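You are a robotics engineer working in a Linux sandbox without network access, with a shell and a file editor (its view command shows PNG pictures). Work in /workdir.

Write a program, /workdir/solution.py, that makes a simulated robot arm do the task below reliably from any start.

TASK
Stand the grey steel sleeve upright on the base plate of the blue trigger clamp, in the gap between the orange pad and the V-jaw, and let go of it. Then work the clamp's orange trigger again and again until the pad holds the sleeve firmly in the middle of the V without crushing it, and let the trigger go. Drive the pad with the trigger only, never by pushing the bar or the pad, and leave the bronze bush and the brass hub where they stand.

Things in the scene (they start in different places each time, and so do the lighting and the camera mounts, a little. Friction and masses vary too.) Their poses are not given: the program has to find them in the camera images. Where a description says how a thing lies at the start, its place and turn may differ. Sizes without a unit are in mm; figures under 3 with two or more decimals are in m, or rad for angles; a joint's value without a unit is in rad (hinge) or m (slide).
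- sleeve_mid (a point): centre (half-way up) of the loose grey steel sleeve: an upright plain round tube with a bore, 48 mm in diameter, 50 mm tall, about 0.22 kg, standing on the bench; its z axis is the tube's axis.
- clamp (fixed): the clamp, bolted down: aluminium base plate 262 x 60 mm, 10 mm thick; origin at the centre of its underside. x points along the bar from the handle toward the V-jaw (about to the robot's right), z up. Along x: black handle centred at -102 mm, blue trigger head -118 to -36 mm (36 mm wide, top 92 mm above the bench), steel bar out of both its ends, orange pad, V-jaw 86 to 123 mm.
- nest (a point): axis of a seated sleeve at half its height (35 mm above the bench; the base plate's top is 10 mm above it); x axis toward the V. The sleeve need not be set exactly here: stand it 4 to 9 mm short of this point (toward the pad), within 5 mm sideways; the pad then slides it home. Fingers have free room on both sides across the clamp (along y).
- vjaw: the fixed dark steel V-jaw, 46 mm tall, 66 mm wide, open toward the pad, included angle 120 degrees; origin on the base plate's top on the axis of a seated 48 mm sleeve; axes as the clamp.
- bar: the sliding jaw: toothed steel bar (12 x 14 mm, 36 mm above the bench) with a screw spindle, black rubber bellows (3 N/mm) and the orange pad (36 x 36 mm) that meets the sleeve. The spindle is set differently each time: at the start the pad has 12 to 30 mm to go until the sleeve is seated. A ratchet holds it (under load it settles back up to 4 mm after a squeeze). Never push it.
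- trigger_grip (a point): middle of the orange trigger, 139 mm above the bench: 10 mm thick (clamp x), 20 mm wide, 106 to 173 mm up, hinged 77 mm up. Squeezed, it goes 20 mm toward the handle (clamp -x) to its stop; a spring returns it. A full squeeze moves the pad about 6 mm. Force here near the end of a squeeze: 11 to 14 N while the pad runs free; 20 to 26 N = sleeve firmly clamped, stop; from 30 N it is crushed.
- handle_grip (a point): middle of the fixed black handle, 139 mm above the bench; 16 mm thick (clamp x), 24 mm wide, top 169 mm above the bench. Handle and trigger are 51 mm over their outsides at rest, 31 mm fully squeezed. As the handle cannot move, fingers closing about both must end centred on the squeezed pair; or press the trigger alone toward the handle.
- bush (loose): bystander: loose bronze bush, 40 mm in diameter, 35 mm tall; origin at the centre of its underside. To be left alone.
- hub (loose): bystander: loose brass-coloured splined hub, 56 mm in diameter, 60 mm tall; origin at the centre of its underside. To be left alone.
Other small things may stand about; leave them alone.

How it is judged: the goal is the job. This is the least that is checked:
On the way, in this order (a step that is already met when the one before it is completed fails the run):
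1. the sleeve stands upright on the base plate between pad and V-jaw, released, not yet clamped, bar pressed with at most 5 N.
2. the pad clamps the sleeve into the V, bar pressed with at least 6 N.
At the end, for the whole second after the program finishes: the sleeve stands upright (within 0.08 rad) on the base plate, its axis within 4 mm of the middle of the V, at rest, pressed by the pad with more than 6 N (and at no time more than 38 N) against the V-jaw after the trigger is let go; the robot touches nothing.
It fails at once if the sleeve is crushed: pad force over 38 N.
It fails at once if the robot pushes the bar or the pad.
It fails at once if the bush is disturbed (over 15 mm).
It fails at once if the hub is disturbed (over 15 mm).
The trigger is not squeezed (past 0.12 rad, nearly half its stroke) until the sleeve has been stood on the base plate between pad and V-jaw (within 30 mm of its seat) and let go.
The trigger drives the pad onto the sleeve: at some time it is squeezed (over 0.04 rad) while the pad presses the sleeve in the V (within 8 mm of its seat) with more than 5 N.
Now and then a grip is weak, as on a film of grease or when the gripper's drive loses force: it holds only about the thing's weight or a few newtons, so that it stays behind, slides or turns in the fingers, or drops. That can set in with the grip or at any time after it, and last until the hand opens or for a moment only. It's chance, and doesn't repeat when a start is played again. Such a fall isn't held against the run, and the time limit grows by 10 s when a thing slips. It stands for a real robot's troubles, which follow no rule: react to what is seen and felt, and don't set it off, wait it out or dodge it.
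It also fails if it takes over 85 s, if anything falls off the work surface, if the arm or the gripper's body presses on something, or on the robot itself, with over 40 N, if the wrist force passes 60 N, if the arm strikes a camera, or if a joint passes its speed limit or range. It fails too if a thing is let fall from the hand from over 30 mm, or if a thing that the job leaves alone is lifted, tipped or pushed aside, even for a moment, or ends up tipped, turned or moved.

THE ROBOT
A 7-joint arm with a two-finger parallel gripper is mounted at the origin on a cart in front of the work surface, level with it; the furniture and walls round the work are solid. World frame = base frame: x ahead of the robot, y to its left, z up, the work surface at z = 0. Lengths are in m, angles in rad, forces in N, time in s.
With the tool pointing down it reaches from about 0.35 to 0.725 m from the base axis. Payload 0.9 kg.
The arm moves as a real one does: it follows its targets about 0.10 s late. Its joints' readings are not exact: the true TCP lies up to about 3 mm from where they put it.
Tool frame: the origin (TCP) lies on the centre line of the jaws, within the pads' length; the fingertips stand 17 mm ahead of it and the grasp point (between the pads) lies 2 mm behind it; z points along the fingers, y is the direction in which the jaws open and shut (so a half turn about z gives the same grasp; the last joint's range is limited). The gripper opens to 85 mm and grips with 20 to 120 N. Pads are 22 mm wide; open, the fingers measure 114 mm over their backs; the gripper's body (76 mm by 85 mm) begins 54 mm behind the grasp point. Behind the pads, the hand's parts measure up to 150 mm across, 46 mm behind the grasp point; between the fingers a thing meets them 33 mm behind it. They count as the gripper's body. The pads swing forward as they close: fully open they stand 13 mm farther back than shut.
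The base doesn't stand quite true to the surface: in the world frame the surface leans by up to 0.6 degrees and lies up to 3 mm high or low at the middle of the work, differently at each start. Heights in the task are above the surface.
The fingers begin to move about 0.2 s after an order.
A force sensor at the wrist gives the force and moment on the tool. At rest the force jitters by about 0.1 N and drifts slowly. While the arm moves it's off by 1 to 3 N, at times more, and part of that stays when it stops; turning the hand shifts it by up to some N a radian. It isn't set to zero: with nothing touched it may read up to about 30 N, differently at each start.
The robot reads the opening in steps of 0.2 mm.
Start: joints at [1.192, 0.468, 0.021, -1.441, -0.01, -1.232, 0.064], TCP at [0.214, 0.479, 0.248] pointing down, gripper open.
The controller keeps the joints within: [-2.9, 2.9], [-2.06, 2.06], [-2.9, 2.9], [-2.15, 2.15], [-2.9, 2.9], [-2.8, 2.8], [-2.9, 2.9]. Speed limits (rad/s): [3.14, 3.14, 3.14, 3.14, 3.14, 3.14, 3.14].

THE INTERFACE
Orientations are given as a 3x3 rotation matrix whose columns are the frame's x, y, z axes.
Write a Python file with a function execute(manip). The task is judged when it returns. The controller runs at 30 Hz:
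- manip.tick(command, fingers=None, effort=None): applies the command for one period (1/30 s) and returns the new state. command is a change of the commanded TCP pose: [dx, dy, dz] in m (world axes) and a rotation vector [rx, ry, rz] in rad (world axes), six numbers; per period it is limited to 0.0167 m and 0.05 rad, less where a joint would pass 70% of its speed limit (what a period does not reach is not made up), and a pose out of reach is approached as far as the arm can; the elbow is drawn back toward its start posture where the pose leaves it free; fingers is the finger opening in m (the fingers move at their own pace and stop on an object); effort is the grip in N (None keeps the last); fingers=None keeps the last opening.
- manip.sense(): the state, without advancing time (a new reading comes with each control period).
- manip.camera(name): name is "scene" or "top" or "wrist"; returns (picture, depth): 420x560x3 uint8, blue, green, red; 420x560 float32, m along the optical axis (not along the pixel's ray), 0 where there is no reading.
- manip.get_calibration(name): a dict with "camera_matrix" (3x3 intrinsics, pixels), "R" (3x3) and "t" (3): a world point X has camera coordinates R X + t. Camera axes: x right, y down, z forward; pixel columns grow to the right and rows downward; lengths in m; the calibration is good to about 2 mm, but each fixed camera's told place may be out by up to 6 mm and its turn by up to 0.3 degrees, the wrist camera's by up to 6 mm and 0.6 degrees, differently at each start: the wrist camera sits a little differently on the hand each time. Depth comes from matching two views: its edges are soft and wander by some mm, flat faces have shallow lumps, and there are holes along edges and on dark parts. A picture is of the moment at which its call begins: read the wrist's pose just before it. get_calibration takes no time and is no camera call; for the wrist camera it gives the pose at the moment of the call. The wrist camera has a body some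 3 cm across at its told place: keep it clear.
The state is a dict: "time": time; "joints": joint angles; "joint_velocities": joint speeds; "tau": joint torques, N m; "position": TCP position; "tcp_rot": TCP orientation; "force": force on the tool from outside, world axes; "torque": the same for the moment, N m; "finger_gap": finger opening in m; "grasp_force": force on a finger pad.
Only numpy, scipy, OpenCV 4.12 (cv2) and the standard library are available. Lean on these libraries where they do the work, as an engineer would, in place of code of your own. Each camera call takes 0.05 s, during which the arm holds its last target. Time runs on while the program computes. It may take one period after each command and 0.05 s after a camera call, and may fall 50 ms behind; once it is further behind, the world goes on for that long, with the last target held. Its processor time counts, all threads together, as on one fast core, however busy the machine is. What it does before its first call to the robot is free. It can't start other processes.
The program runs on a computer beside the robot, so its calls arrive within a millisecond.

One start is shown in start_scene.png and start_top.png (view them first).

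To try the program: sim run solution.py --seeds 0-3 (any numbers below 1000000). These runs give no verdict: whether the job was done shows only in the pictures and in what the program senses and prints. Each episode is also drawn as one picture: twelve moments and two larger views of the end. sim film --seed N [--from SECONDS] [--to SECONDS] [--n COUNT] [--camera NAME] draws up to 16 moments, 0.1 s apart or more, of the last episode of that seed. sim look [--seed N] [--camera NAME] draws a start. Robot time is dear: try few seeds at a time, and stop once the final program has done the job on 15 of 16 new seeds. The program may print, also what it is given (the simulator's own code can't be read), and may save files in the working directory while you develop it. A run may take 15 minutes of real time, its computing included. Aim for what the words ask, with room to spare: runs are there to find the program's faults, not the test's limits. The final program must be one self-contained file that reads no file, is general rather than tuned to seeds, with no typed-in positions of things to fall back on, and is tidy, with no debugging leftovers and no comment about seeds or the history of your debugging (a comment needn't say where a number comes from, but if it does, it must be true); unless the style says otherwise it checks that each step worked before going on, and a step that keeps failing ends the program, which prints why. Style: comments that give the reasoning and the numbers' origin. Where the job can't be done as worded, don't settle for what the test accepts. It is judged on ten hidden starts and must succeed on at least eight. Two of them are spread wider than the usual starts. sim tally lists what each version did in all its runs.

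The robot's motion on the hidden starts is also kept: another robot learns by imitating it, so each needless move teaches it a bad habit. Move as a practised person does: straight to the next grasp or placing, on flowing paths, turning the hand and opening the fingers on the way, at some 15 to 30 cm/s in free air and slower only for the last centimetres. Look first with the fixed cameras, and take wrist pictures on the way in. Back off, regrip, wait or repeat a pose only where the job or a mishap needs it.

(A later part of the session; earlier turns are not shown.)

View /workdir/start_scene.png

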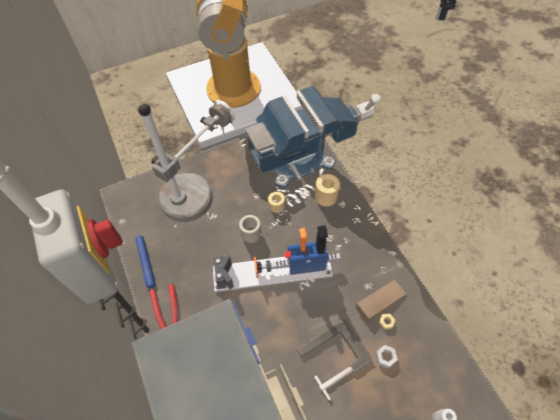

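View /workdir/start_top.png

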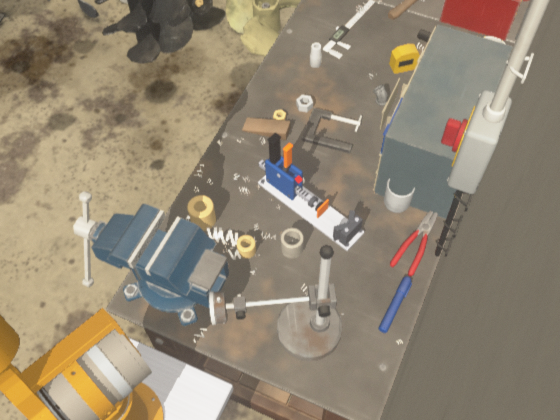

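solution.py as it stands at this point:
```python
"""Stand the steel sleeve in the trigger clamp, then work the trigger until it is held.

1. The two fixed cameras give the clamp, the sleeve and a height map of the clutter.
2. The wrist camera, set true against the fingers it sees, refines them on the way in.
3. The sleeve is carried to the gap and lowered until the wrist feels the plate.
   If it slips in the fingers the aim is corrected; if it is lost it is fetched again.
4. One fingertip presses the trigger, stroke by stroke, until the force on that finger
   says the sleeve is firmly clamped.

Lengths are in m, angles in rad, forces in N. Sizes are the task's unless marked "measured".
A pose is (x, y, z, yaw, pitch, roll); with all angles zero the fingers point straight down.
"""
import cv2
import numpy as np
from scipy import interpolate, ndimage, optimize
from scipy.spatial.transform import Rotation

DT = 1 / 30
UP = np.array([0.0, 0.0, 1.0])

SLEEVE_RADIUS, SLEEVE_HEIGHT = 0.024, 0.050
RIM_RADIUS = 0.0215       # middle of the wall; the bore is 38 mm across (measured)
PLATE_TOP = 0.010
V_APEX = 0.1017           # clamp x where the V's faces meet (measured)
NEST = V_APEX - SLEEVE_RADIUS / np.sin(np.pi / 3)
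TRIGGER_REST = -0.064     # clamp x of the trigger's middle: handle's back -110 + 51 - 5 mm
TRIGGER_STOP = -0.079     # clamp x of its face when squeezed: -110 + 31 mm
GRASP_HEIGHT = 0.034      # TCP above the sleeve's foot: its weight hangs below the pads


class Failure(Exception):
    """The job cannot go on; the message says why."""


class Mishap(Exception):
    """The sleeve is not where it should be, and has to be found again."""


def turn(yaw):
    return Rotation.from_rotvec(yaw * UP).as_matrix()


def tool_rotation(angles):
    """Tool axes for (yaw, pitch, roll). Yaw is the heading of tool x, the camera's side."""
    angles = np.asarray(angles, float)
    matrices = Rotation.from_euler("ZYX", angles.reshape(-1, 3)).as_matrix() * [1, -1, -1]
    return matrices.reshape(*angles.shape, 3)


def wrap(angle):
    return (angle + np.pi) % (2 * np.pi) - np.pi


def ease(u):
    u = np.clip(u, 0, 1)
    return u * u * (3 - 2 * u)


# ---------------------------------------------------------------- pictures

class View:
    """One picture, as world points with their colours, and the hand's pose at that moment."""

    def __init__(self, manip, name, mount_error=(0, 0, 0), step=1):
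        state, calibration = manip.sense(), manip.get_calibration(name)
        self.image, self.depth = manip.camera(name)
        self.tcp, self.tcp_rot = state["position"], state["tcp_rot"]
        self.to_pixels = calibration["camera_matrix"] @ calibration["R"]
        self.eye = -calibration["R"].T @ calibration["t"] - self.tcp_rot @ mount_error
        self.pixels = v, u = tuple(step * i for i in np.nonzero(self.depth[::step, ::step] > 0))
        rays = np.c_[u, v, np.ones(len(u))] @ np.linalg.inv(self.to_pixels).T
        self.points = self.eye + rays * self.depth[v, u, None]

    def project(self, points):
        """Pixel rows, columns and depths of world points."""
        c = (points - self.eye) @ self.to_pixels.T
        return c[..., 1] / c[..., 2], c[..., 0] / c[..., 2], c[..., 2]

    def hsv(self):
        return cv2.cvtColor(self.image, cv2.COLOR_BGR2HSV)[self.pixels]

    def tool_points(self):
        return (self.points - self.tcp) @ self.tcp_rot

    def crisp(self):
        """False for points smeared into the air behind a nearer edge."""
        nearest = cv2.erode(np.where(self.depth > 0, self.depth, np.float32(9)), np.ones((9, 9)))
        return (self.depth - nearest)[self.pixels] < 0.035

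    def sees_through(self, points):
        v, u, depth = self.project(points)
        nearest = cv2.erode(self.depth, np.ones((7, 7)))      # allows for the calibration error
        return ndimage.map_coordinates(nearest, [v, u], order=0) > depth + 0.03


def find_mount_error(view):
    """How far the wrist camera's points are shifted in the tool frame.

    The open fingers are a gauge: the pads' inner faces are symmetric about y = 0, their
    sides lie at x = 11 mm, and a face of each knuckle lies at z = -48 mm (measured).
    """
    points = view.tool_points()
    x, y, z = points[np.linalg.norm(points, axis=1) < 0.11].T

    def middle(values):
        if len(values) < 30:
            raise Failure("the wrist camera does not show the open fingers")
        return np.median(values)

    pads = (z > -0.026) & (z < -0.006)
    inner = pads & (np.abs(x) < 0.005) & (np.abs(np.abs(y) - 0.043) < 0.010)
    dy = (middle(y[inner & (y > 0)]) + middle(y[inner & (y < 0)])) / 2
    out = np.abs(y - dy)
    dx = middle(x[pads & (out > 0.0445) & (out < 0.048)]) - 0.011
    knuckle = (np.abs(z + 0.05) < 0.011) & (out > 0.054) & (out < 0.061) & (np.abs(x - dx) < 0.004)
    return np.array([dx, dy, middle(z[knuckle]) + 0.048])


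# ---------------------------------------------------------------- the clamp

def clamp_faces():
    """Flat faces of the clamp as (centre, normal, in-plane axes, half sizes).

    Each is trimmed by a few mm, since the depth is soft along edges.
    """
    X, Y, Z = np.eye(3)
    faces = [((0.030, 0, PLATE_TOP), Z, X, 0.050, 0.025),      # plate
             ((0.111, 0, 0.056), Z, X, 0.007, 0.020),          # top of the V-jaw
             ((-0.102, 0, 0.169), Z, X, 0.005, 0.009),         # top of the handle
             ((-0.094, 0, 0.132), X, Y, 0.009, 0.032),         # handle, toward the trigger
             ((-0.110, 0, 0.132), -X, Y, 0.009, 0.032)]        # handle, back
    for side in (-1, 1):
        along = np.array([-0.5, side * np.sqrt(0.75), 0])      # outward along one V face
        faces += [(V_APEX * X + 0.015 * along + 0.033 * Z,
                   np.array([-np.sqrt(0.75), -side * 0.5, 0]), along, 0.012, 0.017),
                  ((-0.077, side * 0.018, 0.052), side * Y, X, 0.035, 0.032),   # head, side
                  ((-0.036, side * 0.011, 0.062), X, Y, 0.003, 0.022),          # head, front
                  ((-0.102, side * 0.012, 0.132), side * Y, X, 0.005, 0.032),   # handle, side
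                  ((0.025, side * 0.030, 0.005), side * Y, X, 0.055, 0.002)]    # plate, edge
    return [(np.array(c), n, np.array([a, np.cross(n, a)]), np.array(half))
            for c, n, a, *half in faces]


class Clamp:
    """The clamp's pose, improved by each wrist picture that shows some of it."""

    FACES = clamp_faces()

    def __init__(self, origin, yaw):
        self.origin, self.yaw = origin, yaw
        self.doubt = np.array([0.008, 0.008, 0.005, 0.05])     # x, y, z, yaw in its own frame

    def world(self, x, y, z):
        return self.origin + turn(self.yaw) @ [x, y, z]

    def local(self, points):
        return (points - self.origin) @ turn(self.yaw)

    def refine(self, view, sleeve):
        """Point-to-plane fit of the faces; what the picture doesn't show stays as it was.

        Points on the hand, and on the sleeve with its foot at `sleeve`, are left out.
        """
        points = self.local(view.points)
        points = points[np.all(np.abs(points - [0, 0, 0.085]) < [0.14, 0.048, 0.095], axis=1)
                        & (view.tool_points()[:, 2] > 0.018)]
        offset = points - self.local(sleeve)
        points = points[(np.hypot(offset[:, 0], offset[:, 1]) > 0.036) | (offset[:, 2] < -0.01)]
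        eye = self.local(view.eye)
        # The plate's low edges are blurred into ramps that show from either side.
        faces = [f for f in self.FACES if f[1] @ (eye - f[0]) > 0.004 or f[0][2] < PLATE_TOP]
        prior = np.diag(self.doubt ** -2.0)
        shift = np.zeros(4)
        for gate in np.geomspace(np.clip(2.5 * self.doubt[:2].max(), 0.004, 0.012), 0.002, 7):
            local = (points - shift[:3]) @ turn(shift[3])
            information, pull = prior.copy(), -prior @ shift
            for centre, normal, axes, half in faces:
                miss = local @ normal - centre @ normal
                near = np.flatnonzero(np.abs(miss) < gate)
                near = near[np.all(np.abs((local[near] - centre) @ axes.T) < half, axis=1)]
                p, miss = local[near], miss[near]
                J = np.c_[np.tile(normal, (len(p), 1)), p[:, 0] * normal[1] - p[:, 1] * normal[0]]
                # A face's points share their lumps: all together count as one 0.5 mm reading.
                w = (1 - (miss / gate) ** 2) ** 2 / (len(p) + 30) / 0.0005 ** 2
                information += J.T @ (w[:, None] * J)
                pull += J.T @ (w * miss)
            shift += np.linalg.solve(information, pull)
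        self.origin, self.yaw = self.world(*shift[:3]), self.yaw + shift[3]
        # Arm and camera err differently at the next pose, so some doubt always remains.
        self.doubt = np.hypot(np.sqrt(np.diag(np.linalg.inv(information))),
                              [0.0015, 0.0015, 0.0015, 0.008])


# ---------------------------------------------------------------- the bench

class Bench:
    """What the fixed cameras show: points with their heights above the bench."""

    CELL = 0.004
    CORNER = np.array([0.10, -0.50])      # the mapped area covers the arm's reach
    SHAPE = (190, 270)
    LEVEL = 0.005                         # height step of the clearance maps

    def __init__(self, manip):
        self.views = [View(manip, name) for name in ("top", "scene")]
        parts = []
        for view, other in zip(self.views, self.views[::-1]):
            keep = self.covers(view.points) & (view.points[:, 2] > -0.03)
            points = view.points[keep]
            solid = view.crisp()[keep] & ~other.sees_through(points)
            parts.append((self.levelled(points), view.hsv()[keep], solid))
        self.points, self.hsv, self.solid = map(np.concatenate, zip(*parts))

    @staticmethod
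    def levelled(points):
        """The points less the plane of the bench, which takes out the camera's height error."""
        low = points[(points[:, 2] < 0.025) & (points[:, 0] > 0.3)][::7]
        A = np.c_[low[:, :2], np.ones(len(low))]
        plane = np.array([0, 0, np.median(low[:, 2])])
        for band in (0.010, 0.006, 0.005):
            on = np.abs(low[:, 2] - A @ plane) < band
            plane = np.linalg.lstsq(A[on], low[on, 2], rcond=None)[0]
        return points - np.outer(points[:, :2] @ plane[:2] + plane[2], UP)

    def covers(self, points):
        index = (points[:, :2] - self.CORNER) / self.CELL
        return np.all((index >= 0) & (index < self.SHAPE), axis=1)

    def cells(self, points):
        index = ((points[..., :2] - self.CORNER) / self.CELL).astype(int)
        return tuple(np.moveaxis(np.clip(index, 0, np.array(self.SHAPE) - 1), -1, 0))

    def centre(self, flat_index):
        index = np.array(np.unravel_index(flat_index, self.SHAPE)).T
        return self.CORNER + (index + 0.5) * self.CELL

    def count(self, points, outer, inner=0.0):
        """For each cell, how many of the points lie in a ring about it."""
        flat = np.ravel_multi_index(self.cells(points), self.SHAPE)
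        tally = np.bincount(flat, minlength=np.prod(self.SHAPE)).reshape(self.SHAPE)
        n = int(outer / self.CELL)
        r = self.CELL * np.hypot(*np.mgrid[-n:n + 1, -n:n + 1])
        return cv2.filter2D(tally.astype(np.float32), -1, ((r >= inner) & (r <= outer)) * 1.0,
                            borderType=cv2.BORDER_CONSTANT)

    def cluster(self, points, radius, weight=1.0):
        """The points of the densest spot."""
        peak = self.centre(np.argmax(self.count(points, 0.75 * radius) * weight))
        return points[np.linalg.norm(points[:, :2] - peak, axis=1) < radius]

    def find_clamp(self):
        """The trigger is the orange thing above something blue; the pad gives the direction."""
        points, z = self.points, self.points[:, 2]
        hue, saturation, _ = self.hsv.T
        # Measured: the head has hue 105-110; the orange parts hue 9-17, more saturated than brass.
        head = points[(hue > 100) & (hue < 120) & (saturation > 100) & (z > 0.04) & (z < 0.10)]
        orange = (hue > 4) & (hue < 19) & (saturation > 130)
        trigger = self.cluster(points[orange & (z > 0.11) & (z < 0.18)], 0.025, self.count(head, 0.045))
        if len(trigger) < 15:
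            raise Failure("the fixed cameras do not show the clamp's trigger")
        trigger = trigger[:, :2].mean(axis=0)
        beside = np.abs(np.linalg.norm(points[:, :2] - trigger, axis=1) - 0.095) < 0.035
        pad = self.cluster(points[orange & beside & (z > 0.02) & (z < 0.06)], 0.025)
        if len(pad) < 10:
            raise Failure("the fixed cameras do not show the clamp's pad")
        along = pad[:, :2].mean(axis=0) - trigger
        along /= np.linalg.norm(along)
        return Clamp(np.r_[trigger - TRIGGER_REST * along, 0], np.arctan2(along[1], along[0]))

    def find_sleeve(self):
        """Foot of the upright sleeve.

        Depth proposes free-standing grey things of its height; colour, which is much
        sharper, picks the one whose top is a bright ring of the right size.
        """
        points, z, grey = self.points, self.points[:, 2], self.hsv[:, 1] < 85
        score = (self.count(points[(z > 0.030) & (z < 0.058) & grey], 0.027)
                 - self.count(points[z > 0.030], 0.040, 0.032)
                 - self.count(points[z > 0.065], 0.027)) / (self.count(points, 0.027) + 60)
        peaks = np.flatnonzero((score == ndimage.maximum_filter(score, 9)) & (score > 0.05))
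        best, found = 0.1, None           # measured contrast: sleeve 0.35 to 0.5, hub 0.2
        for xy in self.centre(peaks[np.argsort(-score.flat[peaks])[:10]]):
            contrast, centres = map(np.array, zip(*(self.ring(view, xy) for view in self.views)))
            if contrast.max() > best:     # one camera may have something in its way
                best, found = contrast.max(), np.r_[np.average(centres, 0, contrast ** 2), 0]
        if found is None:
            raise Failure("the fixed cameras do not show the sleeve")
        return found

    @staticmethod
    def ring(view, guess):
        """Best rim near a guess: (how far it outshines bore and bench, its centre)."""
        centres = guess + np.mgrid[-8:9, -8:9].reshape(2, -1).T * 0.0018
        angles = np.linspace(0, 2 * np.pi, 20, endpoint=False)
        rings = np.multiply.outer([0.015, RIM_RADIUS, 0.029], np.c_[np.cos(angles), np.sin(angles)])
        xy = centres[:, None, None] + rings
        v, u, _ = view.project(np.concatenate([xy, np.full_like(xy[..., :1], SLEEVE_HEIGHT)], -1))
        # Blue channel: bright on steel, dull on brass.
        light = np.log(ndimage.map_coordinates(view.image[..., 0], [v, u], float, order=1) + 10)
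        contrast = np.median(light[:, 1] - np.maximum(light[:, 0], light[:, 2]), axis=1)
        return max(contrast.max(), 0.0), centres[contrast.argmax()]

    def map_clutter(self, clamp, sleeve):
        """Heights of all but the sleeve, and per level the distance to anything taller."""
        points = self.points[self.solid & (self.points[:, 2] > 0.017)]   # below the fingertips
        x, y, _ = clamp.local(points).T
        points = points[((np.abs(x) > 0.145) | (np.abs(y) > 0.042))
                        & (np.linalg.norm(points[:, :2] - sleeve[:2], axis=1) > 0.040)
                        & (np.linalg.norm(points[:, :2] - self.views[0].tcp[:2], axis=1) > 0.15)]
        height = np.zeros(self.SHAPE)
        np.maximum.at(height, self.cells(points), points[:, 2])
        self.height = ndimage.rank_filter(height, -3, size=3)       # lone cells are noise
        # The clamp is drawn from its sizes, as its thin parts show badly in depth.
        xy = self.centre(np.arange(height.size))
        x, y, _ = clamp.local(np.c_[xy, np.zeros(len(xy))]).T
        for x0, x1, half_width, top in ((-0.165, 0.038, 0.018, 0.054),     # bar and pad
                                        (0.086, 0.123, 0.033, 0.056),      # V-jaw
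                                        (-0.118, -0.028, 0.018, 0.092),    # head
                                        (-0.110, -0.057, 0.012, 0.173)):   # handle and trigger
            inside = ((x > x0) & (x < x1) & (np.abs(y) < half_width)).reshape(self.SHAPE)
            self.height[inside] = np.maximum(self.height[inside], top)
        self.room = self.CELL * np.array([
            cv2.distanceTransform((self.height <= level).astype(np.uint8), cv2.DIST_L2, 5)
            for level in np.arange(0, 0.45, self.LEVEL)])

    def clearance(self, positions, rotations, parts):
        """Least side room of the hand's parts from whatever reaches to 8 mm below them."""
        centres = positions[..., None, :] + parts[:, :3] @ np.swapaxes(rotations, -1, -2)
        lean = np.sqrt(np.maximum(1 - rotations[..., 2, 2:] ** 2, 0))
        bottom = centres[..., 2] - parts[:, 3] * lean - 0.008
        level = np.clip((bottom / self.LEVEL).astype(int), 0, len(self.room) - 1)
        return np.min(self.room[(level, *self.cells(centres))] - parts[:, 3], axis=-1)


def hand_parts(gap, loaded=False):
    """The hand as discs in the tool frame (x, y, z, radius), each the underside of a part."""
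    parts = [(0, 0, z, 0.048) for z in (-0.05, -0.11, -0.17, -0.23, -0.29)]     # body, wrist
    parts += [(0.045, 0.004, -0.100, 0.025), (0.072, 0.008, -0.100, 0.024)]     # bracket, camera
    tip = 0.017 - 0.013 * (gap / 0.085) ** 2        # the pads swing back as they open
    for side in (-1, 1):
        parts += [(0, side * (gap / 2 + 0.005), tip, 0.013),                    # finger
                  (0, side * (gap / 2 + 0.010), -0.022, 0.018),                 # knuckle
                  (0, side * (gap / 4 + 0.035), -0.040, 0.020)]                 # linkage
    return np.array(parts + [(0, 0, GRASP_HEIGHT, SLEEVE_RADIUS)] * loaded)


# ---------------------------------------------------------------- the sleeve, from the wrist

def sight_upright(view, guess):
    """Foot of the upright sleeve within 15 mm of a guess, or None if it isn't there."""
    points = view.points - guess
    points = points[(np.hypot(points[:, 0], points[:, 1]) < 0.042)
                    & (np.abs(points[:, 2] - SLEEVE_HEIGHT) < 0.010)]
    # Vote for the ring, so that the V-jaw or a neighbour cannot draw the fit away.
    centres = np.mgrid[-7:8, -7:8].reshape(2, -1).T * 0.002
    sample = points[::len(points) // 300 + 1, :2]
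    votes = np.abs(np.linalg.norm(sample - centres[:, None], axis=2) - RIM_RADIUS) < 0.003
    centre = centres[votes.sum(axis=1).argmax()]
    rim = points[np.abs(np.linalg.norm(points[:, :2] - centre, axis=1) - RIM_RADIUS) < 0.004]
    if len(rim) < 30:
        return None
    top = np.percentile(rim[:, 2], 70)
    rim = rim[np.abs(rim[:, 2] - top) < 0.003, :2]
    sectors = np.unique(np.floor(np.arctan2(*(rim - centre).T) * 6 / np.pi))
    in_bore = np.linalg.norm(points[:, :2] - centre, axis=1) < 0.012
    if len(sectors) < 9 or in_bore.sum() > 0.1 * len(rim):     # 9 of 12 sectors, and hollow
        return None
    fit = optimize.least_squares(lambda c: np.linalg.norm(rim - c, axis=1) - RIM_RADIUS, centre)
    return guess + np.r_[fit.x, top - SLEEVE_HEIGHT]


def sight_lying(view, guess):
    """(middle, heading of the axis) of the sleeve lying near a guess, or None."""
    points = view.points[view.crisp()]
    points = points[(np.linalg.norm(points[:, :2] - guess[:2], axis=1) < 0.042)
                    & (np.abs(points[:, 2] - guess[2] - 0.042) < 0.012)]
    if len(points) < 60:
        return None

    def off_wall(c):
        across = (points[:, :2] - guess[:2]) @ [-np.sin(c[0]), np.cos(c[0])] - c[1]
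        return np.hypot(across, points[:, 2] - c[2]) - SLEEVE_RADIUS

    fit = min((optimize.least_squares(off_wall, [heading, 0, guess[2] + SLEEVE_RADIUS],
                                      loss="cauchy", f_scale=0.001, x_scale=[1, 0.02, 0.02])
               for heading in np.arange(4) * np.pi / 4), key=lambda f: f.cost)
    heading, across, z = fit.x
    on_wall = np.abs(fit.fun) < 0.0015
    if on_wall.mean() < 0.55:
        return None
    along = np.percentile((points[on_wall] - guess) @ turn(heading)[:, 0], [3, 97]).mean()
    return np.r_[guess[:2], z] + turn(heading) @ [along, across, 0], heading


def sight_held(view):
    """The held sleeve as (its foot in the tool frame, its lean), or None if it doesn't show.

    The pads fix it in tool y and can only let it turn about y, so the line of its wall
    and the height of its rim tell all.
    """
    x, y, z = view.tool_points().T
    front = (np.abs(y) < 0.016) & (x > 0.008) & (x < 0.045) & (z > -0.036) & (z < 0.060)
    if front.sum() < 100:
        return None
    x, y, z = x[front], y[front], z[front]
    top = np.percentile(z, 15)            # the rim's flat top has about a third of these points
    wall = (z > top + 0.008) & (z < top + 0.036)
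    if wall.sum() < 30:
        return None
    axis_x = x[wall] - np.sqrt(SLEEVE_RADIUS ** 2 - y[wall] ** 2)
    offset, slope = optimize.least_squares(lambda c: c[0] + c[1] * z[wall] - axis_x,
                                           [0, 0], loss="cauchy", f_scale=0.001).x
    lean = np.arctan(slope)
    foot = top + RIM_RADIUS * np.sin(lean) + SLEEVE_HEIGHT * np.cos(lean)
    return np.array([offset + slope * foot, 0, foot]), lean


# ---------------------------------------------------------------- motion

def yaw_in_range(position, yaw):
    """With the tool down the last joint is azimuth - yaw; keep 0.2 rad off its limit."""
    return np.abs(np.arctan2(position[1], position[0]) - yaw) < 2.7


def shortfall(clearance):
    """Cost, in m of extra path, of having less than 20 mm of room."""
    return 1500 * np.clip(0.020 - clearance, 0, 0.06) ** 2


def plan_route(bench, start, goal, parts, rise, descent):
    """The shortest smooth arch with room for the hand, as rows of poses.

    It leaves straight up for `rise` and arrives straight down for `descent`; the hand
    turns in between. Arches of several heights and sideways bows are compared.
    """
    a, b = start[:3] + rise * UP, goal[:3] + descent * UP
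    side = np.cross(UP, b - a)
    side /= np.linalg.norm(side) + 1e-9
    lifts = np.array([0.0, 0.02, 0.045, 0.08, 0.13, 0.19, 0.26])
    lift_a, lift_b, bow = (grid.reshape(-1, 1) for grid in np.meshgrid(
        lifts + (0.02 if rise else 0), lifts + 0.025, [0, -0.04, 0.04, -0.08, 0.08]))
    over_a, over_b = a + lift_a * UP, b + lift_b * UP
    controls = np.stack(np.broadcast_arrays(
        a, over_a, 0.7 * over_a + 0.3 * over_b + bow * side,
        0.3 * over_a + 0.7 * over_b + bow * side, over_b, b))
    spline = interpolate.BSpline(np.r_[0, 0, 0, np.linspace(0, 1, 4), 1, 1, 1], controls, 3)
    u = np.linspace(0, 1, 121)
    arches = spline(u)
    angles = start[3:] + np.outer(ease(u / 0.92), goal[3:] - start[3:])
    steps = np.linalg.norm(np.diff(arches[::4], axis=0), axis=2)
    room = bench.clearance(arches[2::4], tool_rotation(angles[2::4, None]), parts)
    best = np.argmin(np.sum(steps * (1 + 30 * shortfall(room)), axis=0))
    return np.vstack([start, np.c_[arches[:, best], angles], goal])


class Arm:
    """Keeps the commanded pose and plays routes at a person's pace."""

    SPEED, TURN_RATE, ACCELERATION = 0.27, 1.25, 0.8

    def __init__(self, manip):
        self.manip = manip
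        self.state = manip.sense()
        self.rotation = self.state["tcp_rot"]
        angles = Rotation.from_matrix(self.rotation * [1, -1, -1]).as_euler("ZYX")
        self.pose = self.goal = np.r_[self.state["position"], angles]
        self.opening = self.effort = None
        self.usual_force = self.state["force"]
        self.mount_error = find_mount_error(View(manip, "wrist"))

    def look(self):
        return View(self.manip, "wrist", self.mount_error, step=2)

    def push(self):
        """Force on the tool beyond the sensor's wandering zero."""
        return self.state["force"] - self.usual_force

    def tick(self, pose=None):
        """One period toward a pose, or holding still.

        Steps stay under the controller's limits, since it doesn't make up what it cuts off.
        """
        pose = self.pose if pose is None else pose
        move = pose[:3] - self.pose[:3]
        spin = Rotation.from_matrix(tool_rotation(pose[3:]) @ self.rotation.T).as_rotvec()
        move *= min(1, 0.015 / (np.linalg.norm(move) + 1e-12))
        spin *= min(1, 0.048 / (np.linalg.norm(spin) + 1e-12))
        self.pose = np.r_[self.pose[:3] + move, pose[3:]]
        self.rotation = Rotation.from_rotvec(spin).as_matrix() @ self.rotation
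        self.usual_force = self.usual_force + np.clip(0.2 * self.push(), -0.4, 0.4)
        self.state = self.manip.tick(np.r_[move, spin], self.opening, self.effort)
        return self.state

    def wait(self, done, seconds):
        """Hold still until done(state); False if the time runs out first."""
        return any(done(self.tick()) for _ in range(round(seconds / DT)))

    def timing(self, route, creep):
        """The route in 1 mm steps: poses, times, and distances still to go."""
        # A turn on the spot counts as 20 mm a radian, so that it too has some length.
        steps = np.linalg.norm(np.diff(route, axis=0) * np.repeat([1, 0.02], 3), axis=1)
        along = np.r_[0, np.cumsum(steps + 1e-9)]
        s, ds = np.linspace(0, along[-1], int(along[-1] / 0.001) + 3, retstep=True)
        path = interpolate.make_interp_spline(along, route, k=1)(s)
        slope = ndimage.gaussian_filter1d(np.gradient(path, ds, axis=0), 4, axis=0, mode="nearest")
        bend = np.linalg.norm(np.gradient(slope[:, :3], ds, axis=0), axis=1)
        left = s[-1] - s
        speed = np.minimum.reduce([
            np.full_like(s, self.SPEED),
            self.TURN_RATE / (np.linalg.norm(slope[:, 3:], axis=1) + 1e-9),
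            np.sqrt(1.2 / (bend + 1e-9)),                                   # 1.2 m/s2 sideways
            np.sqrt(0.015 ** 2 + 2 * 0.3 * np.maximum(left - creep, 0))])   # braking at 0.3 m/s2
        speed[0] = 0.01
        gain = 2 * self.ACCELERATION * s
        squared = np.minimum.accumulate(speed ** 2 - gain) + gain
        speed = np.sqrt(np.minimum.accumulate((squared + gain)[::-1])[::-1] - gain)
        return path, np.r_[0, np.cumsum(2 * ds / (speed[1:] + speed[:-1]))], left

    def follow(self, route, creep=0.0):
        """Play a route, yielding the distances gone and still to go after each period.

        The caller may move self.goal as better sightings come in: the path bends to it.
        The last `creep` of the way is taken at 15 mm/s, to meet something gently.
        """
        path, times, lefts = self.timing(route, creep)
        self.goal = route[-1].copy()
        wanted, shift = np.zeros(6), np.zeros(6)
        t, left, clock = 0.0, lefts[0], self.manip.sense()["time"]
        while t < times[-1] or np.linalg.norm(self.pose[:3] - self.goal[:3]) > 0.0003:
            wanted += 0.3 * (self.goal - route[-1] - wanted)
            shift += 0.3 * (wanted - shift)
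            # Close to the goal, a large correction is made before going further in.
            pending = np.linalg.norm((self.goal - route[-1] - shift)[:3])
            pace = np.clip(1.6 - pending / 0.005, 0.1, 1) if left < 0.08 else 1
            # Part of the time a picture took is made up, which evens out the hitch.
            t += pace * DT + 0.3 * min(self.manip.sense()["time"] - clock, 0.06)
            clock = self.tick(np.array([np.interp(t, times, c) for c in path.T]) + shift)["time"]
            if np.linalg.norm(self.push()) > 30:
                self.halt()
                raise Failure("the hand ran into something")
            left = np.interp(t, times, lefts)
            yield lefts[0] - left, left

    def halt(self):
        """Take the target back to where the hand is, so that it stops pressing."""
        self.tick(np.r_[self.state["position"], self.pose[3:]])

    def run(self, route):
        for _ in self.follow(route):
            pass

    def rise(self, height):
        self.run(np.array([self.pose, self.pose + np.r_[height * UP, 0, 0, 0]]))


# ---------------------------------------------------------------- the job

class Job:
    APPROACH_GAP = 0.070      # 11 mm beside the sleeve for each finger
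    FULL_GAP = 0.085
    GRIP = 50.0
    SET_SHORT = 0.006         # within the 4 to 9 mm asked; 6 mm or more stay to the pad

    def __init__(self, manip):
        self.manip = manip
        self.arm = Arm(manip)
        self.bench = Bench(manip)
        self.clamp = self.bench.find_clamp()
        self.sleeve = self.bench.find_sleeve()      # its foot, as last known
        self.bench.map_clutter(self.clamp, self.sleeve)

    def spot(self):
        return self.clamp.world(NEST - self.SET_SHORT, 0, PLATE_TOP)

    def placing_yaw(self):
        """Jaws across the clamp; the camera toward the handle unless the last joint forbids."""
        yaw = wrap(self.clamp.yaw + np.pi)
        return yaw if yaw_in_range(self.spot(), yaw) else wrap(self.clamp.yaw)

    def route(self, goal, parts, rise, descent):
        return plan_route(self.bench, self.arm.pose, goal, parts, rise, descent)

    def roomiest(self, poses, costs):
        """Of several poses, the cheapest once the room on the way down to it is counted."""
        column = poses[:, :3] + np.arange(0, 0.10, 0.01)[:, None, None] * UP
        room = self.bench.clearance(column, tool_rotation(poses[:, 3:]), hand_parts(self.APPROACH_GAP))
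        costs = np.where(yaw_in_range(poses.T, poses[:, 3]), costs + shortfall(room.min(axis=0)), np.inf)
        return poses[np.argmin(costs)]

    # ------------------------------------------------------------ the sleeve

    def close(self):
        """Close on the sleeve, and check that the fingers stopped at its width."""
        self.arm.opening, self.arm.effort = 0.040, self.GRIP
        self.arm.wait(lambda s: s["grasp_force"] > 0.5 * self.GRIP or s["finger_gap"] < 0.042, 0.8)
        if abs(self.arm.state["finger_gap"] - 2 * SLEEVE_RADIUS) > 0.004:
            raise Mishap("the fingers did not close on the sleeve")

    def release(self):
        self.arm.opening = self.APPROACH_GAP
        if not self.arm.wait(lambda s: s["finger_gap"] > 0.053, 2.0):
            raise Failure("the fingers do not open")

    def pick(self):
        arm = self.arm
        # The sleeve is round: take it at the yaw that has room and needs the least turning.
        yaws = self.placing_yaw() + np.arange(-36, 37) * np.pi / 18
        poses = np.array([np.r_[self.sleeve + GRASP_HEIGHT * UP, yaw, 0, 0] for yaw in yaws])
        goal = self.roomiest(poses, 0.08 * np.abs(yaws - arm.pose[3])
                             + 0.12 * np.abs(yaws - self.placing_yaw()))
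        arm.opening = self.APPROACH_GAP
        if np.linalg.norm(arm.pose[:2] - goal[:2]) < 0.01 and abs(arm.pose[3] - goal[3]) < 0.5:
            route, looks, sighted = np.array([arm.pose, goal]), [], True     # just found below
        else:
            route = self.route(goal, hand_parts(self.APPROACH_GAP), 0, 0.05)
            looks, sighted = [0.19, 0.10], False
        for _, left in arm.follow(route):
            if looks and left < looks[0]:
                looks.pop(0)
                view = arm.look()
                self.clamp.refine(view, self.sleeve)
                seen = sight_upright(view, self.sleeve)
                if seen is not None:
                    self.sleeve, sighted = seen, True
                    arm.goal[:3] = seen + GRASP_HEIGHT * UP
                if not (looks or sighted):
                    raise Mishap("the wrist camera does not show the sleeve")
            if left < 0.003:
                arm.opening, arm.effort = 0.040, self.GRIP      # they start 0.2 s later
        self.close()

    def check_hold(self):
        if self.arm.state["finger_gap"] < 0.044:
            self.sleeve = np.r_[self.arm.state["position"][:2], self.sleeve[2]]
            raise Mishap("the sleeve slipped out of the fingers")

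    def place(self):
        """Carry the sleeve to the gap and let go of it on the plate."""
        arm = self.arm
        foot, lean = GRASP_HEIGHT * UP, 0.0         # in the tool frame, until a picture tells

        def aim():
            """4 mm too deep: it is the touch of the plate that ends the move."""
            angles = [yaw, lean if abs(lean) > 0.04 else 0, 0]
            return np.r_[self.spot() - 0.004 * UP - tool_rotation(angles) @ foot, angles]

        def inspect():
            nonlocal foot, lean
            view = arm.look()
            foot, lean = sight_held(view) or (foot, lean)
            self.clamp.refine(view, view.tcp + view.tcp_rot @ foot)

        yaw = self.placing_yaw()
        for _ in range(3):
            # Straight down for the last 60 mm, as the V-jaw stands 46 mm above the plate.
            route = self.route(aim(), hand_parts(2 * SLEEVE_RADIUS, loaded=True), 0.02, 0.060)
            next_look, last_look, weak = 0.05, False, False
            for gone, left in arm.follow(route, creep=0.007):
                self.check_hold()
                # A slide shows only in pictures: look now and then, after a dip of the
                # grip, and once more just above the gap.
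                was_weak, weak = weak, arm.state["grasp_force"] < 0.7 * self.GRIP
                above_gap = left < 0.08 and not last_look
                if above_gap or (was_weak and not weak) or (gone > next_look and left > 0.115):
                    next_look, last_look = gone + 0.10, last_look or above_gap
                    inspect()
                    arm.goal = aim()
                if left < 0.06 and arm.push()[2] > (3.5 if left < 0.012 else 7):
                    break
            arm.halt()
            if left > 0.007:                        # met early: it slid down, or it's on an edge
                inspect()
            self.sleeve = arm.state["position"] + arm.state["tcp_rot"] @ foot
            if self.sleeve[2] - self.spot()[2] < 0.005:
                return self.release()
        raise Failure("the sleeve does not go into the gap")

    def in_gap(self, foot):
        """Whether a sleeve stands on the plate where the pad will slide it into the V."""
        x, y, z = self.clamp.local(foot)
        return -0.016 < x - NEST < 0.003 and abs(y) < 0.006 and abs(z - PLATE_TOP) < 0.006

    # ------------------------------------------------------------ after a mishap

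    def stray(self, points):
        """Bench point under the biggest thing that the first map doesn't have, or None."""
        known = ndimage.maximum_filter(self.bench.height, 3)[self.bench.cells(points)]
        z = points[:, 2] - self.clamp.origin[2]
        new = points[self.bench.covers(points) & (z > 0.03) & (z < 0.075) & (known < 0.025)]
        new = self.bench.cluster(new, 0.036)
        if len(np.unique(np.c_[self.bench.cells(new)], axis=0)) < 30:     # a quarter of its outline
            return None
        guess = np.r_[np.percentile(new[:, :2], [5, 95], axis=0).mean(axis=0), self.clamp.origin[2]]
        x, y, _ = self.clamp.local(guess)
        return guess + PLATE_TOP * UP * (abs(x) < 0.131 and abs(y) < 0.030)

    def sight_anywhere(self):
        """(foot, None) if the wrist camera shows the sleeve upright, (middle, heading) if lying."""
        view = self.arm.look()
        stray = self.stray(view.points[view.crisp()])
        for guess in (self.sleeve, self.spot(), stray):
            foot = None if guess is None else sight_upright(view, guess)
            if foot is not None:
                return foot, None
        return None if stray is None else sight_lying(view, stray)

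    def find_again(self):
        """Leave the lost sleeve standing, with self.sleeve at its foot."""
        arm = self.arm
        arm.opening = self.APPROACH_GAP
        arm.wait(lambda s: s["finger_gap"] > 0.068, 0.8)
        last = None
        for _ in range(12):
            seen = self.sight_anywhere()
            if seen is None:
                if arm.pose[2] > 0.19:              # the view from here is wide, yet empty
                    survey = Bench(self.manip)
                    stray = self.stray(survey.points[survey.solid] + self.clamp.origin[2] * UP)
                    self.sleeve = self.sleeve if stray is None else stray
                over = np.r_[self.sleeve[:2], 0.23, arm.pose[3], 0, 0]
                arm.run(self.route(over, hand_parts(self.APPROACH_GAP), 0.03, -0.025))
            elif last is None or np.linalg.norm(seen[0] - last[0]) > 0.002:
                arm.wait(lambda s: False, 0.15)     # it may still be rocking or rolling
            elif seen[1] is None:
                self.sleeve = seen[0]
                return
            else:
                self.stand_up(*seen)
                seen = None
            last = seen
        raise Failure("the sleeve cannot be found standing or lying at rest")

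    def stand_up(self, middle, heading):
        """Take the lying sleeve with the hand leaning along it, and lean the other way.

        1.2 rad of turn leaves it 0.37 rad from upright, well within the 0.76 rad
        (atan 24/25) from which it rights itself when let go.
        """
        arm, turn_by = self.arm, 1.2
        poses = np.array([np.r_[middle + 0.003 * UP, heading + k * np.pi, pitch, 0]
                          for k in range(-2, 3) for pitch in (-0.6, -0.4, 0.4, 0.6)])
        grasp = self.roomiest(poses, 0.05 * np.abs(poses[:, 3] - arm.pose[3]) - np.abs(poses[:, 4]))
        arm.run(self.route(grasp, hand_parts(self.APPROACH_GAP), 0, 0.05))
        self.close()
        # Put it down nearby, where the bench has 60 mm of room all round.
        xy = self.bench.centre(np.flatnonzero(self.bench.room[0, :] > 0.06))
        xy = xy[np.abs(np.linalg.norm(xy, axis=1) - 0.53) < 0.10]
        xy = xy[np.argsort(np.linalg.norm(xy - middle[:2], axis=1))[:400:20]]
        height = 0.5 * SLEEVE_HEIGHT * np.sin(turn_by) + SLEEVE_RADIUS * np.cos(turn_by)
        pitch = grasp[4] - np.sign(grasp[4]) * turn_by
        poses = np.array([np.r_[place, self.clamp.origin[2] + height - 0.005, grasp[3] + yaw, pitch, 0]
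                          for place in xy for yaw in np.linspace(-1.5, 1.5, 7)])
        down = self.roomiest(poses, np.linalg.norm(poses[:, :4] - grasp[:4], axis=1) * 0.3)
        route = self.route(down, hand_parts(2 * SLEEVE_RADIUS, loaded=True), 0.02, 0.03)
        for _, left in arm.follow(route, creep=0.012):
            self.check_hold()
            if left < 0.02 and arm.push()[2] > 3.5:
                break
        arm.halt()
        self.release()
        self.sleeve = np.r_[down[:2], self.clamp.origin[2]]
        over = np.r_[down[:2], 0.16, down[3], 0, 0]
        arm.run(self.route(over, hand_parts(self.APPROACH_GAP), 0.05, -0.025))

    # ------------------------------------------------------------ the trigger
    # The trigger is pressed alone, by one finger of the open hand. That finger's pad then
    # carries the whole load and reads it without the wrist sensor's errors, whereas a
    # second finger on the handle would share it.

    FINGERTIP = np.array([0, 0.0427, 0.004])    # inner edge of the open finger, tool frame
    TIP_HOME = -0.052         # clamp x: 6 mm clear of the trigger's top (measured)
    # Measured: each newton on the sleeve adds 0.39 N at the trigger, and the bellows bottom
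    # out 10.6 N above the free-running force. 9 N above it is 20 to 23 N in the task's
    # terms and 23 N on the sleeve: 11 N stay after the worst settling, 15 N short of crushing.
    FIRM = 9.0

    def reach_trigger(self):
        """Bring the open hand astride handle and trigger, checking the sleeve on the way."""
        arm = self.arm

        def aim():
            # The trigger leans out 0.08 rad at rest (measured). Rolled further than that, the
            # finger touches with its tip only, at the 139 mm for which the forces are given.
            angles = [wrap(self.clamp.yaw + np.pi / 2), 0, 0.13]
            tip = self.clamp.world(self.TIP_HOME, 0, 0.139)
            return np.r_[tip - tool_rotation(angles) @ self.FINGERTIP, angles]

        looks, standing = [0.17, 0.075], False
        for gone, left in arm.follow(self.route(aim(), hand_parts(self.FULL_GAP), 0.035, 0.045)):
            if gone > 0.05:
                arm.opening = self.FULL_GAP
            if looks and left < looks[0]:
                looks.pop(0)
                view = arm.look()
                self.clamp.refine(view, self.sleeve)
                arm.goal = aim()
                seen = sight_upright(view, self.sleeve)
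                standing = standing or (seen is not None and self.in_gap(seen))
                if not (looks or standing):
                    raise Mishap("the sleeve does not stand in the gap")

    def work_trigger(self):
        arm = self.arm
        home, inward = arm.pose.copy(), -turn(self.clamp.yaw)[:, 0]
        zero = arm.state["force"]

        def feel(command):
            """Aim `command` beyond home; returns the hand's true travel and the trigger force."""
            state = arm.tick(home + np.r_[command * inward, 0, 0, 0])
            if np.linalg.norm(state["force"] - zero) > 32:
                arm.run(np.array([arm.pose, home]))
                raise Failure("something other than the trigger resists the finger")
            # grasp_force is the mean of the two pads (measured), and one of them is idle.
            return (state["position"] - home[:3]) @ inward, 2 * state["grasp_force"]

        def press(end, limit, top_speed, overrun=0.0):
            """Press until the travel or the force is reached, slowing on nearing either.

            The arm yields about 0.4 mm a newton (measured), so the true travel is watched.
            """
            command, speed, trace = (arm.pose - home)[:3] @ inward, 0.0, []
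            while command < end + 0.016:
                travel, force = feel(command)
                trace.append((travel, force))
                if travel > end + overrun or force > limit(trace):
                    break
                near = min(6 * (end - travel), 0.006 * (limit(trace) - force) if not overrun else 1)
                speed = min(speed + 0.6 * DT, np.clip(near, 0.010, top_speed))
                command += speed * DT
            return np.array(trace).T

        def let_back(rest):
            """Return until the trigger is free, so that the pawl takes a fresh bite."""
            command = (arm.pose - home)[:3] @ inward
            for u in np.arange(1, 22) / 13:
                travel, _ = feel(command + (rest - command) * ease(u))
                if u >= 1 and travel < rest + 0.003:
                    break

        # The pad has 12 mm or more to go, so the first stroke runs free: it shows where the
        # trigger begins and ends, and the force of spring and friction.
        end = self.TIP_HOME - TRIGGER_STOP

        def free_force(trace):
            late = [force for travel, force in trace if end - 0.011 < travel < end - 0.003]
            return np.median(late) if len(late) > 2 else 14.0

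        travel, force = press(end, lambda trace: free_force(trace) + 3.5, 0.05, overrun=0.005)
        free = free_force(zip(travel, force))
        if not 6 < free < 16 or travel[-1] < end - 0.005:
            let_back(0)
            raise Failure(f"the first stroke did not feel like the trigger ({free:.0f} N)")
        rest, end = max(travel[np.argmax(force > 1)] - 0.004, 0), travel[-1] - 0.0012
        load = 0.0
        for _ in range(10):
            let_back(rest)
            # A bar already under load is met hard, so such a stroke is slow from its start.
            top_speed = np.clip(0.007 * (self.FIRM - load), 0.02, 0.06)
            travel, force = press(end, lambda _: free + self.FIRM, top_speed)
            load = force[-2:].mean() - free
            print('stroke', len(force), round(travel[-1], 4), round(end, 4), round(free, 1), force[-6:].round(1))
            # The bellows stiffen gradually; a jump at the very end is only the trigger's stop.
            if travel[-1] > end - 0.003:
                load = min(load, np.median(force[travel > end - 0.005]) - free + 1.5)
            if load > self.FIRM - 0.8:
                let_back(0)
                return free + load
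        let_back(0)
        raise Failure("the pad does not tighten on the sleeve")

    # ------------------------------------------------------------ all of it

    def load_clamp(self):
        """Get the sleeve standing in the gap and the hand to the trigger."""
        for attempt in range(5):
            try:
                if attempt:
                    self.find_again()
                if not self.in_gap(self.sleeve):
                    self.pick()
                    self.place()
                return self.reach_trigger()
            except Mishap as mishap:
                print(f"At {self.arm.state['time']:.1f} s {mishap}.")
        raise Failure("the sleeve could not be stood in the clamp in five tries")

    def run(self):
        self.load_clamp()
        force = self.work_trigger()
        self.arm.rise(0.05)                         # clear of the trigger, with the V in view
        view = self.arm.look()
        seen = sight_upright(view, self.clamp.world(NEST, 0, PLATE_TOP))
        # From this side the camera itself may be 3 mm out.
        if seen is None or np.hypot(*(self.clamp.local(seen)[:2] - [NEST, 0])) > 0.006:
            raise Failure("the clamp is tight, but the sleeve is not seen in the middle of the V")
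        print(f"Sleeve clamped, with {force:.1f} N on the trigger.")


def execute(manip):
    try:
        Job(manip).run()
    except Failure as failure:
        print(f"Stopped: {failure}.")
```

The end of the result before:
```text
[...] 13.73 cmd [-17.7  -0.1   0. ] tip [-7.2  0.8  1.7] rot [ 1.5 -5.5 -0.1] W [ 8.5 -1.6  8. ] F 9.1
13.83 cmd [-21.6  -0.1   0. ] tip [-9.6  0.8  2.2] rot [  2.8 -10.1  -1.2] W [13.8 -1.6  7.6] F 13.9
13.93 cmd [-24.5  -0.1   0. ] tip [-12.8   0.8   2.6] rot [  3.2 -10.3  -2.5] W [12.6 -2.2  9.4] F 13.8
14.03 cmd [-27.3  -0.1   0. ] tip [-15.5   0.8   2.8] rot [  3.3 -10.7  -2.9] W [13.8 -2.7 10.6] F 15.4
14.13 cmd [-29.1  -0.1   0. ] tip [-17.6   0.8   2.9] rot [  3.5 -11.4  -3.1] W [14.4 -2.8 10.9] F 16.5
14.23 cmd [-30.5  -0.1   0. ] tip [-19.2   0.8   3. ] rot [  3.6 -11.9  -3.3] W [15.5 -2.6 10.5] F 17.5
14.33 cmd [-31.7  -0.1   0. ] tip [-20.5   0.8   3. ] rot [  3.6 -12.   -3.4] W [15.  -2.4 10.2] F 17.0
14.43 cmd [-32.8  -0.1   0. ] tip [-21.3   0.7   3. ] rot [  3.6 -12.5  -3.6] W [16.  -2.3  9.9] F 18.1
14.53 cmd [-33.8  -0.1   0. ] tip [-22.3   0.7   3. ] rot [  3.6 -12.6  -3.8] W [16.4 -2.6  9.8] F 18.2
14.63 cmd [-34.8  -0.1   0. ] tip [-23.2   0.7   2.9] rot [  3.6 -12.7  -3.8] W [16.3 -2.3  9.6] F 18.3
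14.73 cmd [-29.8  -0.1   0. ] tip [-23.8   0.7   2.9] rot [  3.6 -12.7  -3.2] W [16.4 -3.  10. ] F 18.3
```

```bash
cd /workdir; python3 - <<'E'
s=open('solution.py').read()
a=s.index("    # ------------------------------------------------------------ the trigger\n")
b=s.index("    def reach_trigger")
s=s[:a]+"    # ------------------------------------------------------------ the trigger\n\n"+s[b:]
a=s.index("    def work_trigger"); b=s.index("    # ------------------------------------------------------------ all of it")
s=s[:a]+s[b:]
s=s.replace("self.TIP_HOME","Trigger.TIP_HOME").replace("self.FINGERTIP","Trigger.FINGERTIP").replace("self.work_trigger()","Trigger(self.arm, self.clamp).tighten()")
s=s.replace("0, 0.139)\n            return","0, Trigger.GRIP_HEIGHT)\n            return")
s=s.replace("SET_SHORT = 0.006         # within the 4 to 9 mm asked; 6 mm or more stay to the pad","SET_SHORT = 0.005         # comes out about 6.5 mm (measured), mid-way in the 4 to 9 mm asked")
trig='''# ---------------------------------------------------------------- the trigger

class Trigger:
    """Works the trigger with one finger of the open hand, from the hand's present pose.

    That finger's pad carries the whole load and reads it without the wrist sensor's
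    errors, whereas a second finger on the handle would share it.
    """

    FINGERTIP = np.array([0, 0.0427, 0.004])    # inner edge of the open finger, tool frame
    TIP_HOME = -0.052         # clamp x: 6 mm clear of the trigger's top (measured)
    GRIP_HEIGHT, HINGE_HEIGHT = 0.139, 0.077
    # Each newton on the sleeve adds 0.39 N at the trigger (measured). 9 N above the free-running
    # 11 to 14 N is thus the 20 to 23 N asked, and 23 N on the sleeve: 15 N short of crushing,
    # and 11 N stay after the worst settling (4 mm at 3 N/mm).
    FIRM = 9.0

    def __init__(self, arm, clamp):
        self.arm, self.clamp = arm, clamp
        self.home, self.inward = arm.pose.copy(), -turn(clamp.yaw)[:, 0]
        self.zero = arm.state["force"]
        self.command, self.sideways = 0.0, np.zeros(3)      # the target's offset from home

    def feel(self):
        """One period; returns the hand's true travel and the force at the trigger's middle."""
        offset = self.command * self.inward + self.sideways
        state = self.arm.tick(self.home + np.r_[offset, 0, 0, 0])
        if np.linalg.norm(state["force"] - self.zero) > 40:
            self.arm.run(np.array([self.arm.pose, self.home]))
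            raise Failure("something other than the trigger resists the finger")
        tip = self.clamp.local(state["position"] + state["tcp_rot"] @ self.FINGERTIP)
        lever = (tip[2] - self.HINGE_HEIGHT) / (self.GRIP_HEIGHT - self.HINGE_HEIGHT)
        # grasp_force is the mean of the two pads (measured), and one of them is idle.
        return (state["position"] - self.home[:3]) @ self.inward, 2 * state["grasp_force"] * lever

    def press(self, end, top_speed, limit, slow_near_limit=True):
        """Press to a travel or to limit(travels, forces), and return those two records.

        The arm yields about 0.4 mm a newton (measured), so its true travel is watched.
        """
        speed, travels, forces = 0.0, [], []
        while self.command < end + 0.018:
            travel, force = self.feel()
            travels.append(travel)
            forces.append(force)
            to_spare = limit(np.array(travels), np.array(forces)) - np.mean(forces[-3:])
            if travel > end or to_spare < 0:
                break
            # The arm is 0.1 s late, so both ends are neared ever more slowly.
            near = min(6 * (end - travel), 0.006 * to_spare if slow_near_limit else np.inf)
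            speed = min(speed + 0.6 * DT, np.clip(near, 0.010, top_speed))
            self.command += speed * DT
            # The rubber tip sticks, and dragging it would falsify the force: give way sideways.
            load = self.arm.state["force"] - self.zero
            if force > 0.5:
                self.sideways += 0.0012 * DT * (load - (load @ self.inward) * self.inward)
        return np.array(travels), np.array(forces)

    def let_back(self, rest):
        """Return until the trigger is free, so that the pawl takes a fresh bite."""
        command, sideways = self.command, self.sideways
        for u in np.arange(1, 22) / 13:
            self.command = command + (rest - command) * ease(u)
            self.sideways = sideways * (1 - ease(u))
            travel, force = self.feel()
            if u >= 1 and travel < rest + 0.003:
                break
        if force < 0.5:
            self.zero = self.arm.state["force"]

    def first_stroke(self):
        """Learn (where to return to, where a stroke ends, the free-running force).

        The pad has 12 mm or more to go, so this stroke meets only spring and friction
        until the trigger's stop.
        """
        stop = self.TIP_HOME - TRIGGER_STOP

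        def free_force(travels, forces):
            late = forces[(travels > stop - 0.011) & (travels < stop - 0.002)]
            return late.mean() if len(late) > 2 else 14.0

        travels, forces = self.press(stop + 0.005, 0.03, lambda *record: free_force(*record) + 3,
                                     slow_near_limit=False)
        free = free_force(travels, forces)
        if not 7 < free < 16 or travels[-1] < stop - 0.005:
            self.let_back(0)
            raise Failure(f"the first stroke did not feel like the trigger ({free:.0f} N)")
        return max(travels[np.argmax(forces > 1)] - 0.004, 0), travels[-1] - 0.0015, free

    def tighten(self):
        """Squeeze until the sleeve is firmly held and let go; returns the last force."""
        rest, end, free = self.first_stroke()
        load = 0.0
        for _ in range(10):       # 30 mm of gap and 8 mm of bellows take about seven strokes
            self.let_back(rest)
            # A bar already under load is met hard, so such a stroke is slow from its start.
            top_speed = np.clip(0.006 * (self.FIRM - load), 0.02, 0.05)
            travels, forces = self.press(end, top_speed, lambda *_: free + self.FIRM)
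            load = forces[-3:].mean() - free
            print('stroke', len(forces), round(travels[-1], 4), round(end, 4), round(free, 1), forces[-6:].round(1))
            # The bellows stiffen gradually; a jump at the very end is only the trigger's stop.
            if travels[-1] > end - 0.002:
                load = min(load, forces[np.argmax(travels > end - 0.003):][:3].mean() - free + 2)
            if load > self.FIRM - 0.7:              # too close to be worth another stroke
                self.let_back(0)
                return free + load
        self.let_back(0)
        raise Failure("the pad does not tighten on the sleeve")


'''
k="# ---------------------------------------------------------------- the job\n"
s=s.replace(k,trig+k)
open('solution.py','w').write(s)
E
cat solution.py wrapdev.py > dev.py; sim run dev.py --seeds 7-10
```

```text
seed 7: ran (20.23 s, 0.33 s of it while the program computed)
  peaks (forces smoothed over 0.04 s; joint_speed as a share of its limit): {'wrist_N': 18.09, 'joint_speed': 0.42}
  printed:
      sight_upright None
      sight_upright [0.448 0.019 0.   ] [ 3.639 -1.05   0.056]
      sight_held [-2.496  0.    34.664] -0.0
      sight_held [-2.514  0.    34.624] -0.001
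      sight_upright rel nest [-6.462  0.31   9.671]
      sight_upright rel nest [-7.71   1.573  8.983]
    stroke 23 0.0264 0.0262 8.8 [10.5  8.2  9.   7.5  6.8  7. ]
    stroke 24 0.0271 0.0262 8.8 [7.9 9.4 7.  7.5 6.6 6.8]
    stroke 27 0.0263 0.0262 8.8 [10.5 12.2 11.3 11.6 11.6 11.9]
    stroke 43 0.0264 0.0262 8.8 [16.  16.3 16.6 16.8 17.  17. ]
    stroke 49 0.0189 0.0262 8.8 [17.5 17.7 17.7 17.9 17.9 18.4]
      sight_upright rel nest [-0.559  1.118  8.725]
    Sleeve clamped, with 18.0 N on the trigger.
    tag 108665
seed 8: ran (20.18 s, 0.35 s of it while the program computed)
  peaks (forces smoothed over 0.04 s; joint_speed as a share of its limit): {'wrist_N': 17.19, 'joint_speed': 0.43}
  printed:
      sight_upright [ 0.429 -0.296 -0.002] [-1.696  4.016 -1.929]
      sight_upright [ 0.428 -0.296 -0.002] [-1.002 -0.435  0.151]
      sight_held [-1.985  0.    34.702] -0.006
      sight_held [-2.194  0.    34.537] -0.012
      sight_held [-1.799  0.    34.853] -0.001
      sight_held [-2.116  0.    34.505] -0.012
      sight_upright rel nest [-5.857  2.511  9.905]
      sight_upright rel nest [-5.309  3.138 10.115]
    stroke 24 0.0276 0.0272 8.3 [ 9.9  9.1 10.2  7.3  8.2  6. ]
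    stroke 24 0.0278 0.0272 8.3 [10.9  8.3  8.5  7.9  6.4  6.6]
    stroke 29 0.0273 0.0272 8.3 [13.4 14.6 13.1 13.6 13.5 13.3]
    stroke 48 0.0235 0.0272 8.3 [16.2 16.7 17.1 17.4 17.5 17.5]
      sight_upright rel nest [-1.127  1.435  9.987]
    Sleeve clamped, with 17.4 N on the trigger.
    tag 005790
seed 9: ran (19.97 s, 0.33 s of it while the program computed)
  peaks (forces smoothed over 0.04 s; joint_speed as a share of its limit): {'wrist_N': 18.15, 'joint_speed': 0.42}
  printed:
      sight_upright [ 0.574 -0.162 -0.003] [ 0.046  1.723 -2.916]
      sight_upright [ 0.574 -0.164 -0.003] [-0.074 -2.005  0.125]
      sight_held [-1.453  0.    34.539] 0.004
      sight_held [-1.377  0.    34.646] 0.009
      sight_upright rel nest [-8.664 -0.633  9.62 ]
      sight_upright rel nest [-8.368  1.538  9.916]
    stroke 24 0.0279 0.0272 8.8 [11.2  8.9  9.8  9.4  8.2  8.8]
    stroke 24 0.0273 0.0272 8.8 [9.6 9.2 9.9 9.5 9.7 8.5]
    stroke 40 0.0273 0.0272 8.8 [16.1 16.2 16.2 16.3 16.4 16.7]
    stroke 46 0.0198 0.0272 8.8 [17.3 17.4 17.6 17.7 18.1 18.2]
      sight_upright rel nest [-1.085  0.596  9.841]
    Sleeve clamped, with 18.0 N on the trigger.
    tag 124034
seed 10: ran (20.19 s, 0.29 s of it while the program computed)
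  peaks (forces smoothed over 0.04 s; joint_speed as a share of its limit): {'wrist_N': 18.55, 'joint_speed': 0.43}
  printed:
      sight_upright None
      sight_upright [ 0.546 -0.088 -0.001] [ 0.693  0.937 -0.745]
      sight_held [-3.097  0.    34.688] -0.01
      sight_held [-2.952  0.    34.864] -0.003
      sight_upright rel nest [-6.754  0.407  9.646]
      sight_upright rel nest [-8.113  1.555  9.121]
    stroke 24 0.0266 0.0261 9.0 [ 9.5 10.6 10.6  8.7  9.2  8.7]
    stroke 24 0.0266 0.0261 9.0 [ 9.5 10.8 10.5  9.5  9.2  9.6]
    stroke 24 0.0262 0.0261 9.0 [ 9.2  9.4 10.2  8.8 10.4  7.5]
    stroke 29 0.0262 0.0261 9.0 [13.5 14.  14.4 13.2 13.1 13.9]
    stroke 52 0.0242 0.0261 9.0 [17.6 17.6 17.7 18.2 18.2 18.5]
      sight_upright rel nest [-2.34   1.995  8.395]
    Sleeve clamped, with 18.3 N on the trigger.
    tag 081717
seed 7 drawn, picture: /workdir/pics/film_18_7.png
seed 8 drawn, picture: /workdir/pics/film_18_8.png
seed 9 drawn, picture: /workdir/pics/film_18_9.png
seed 10 drawn, picture: /workdir/pics/film_18_10.png
4 run
```

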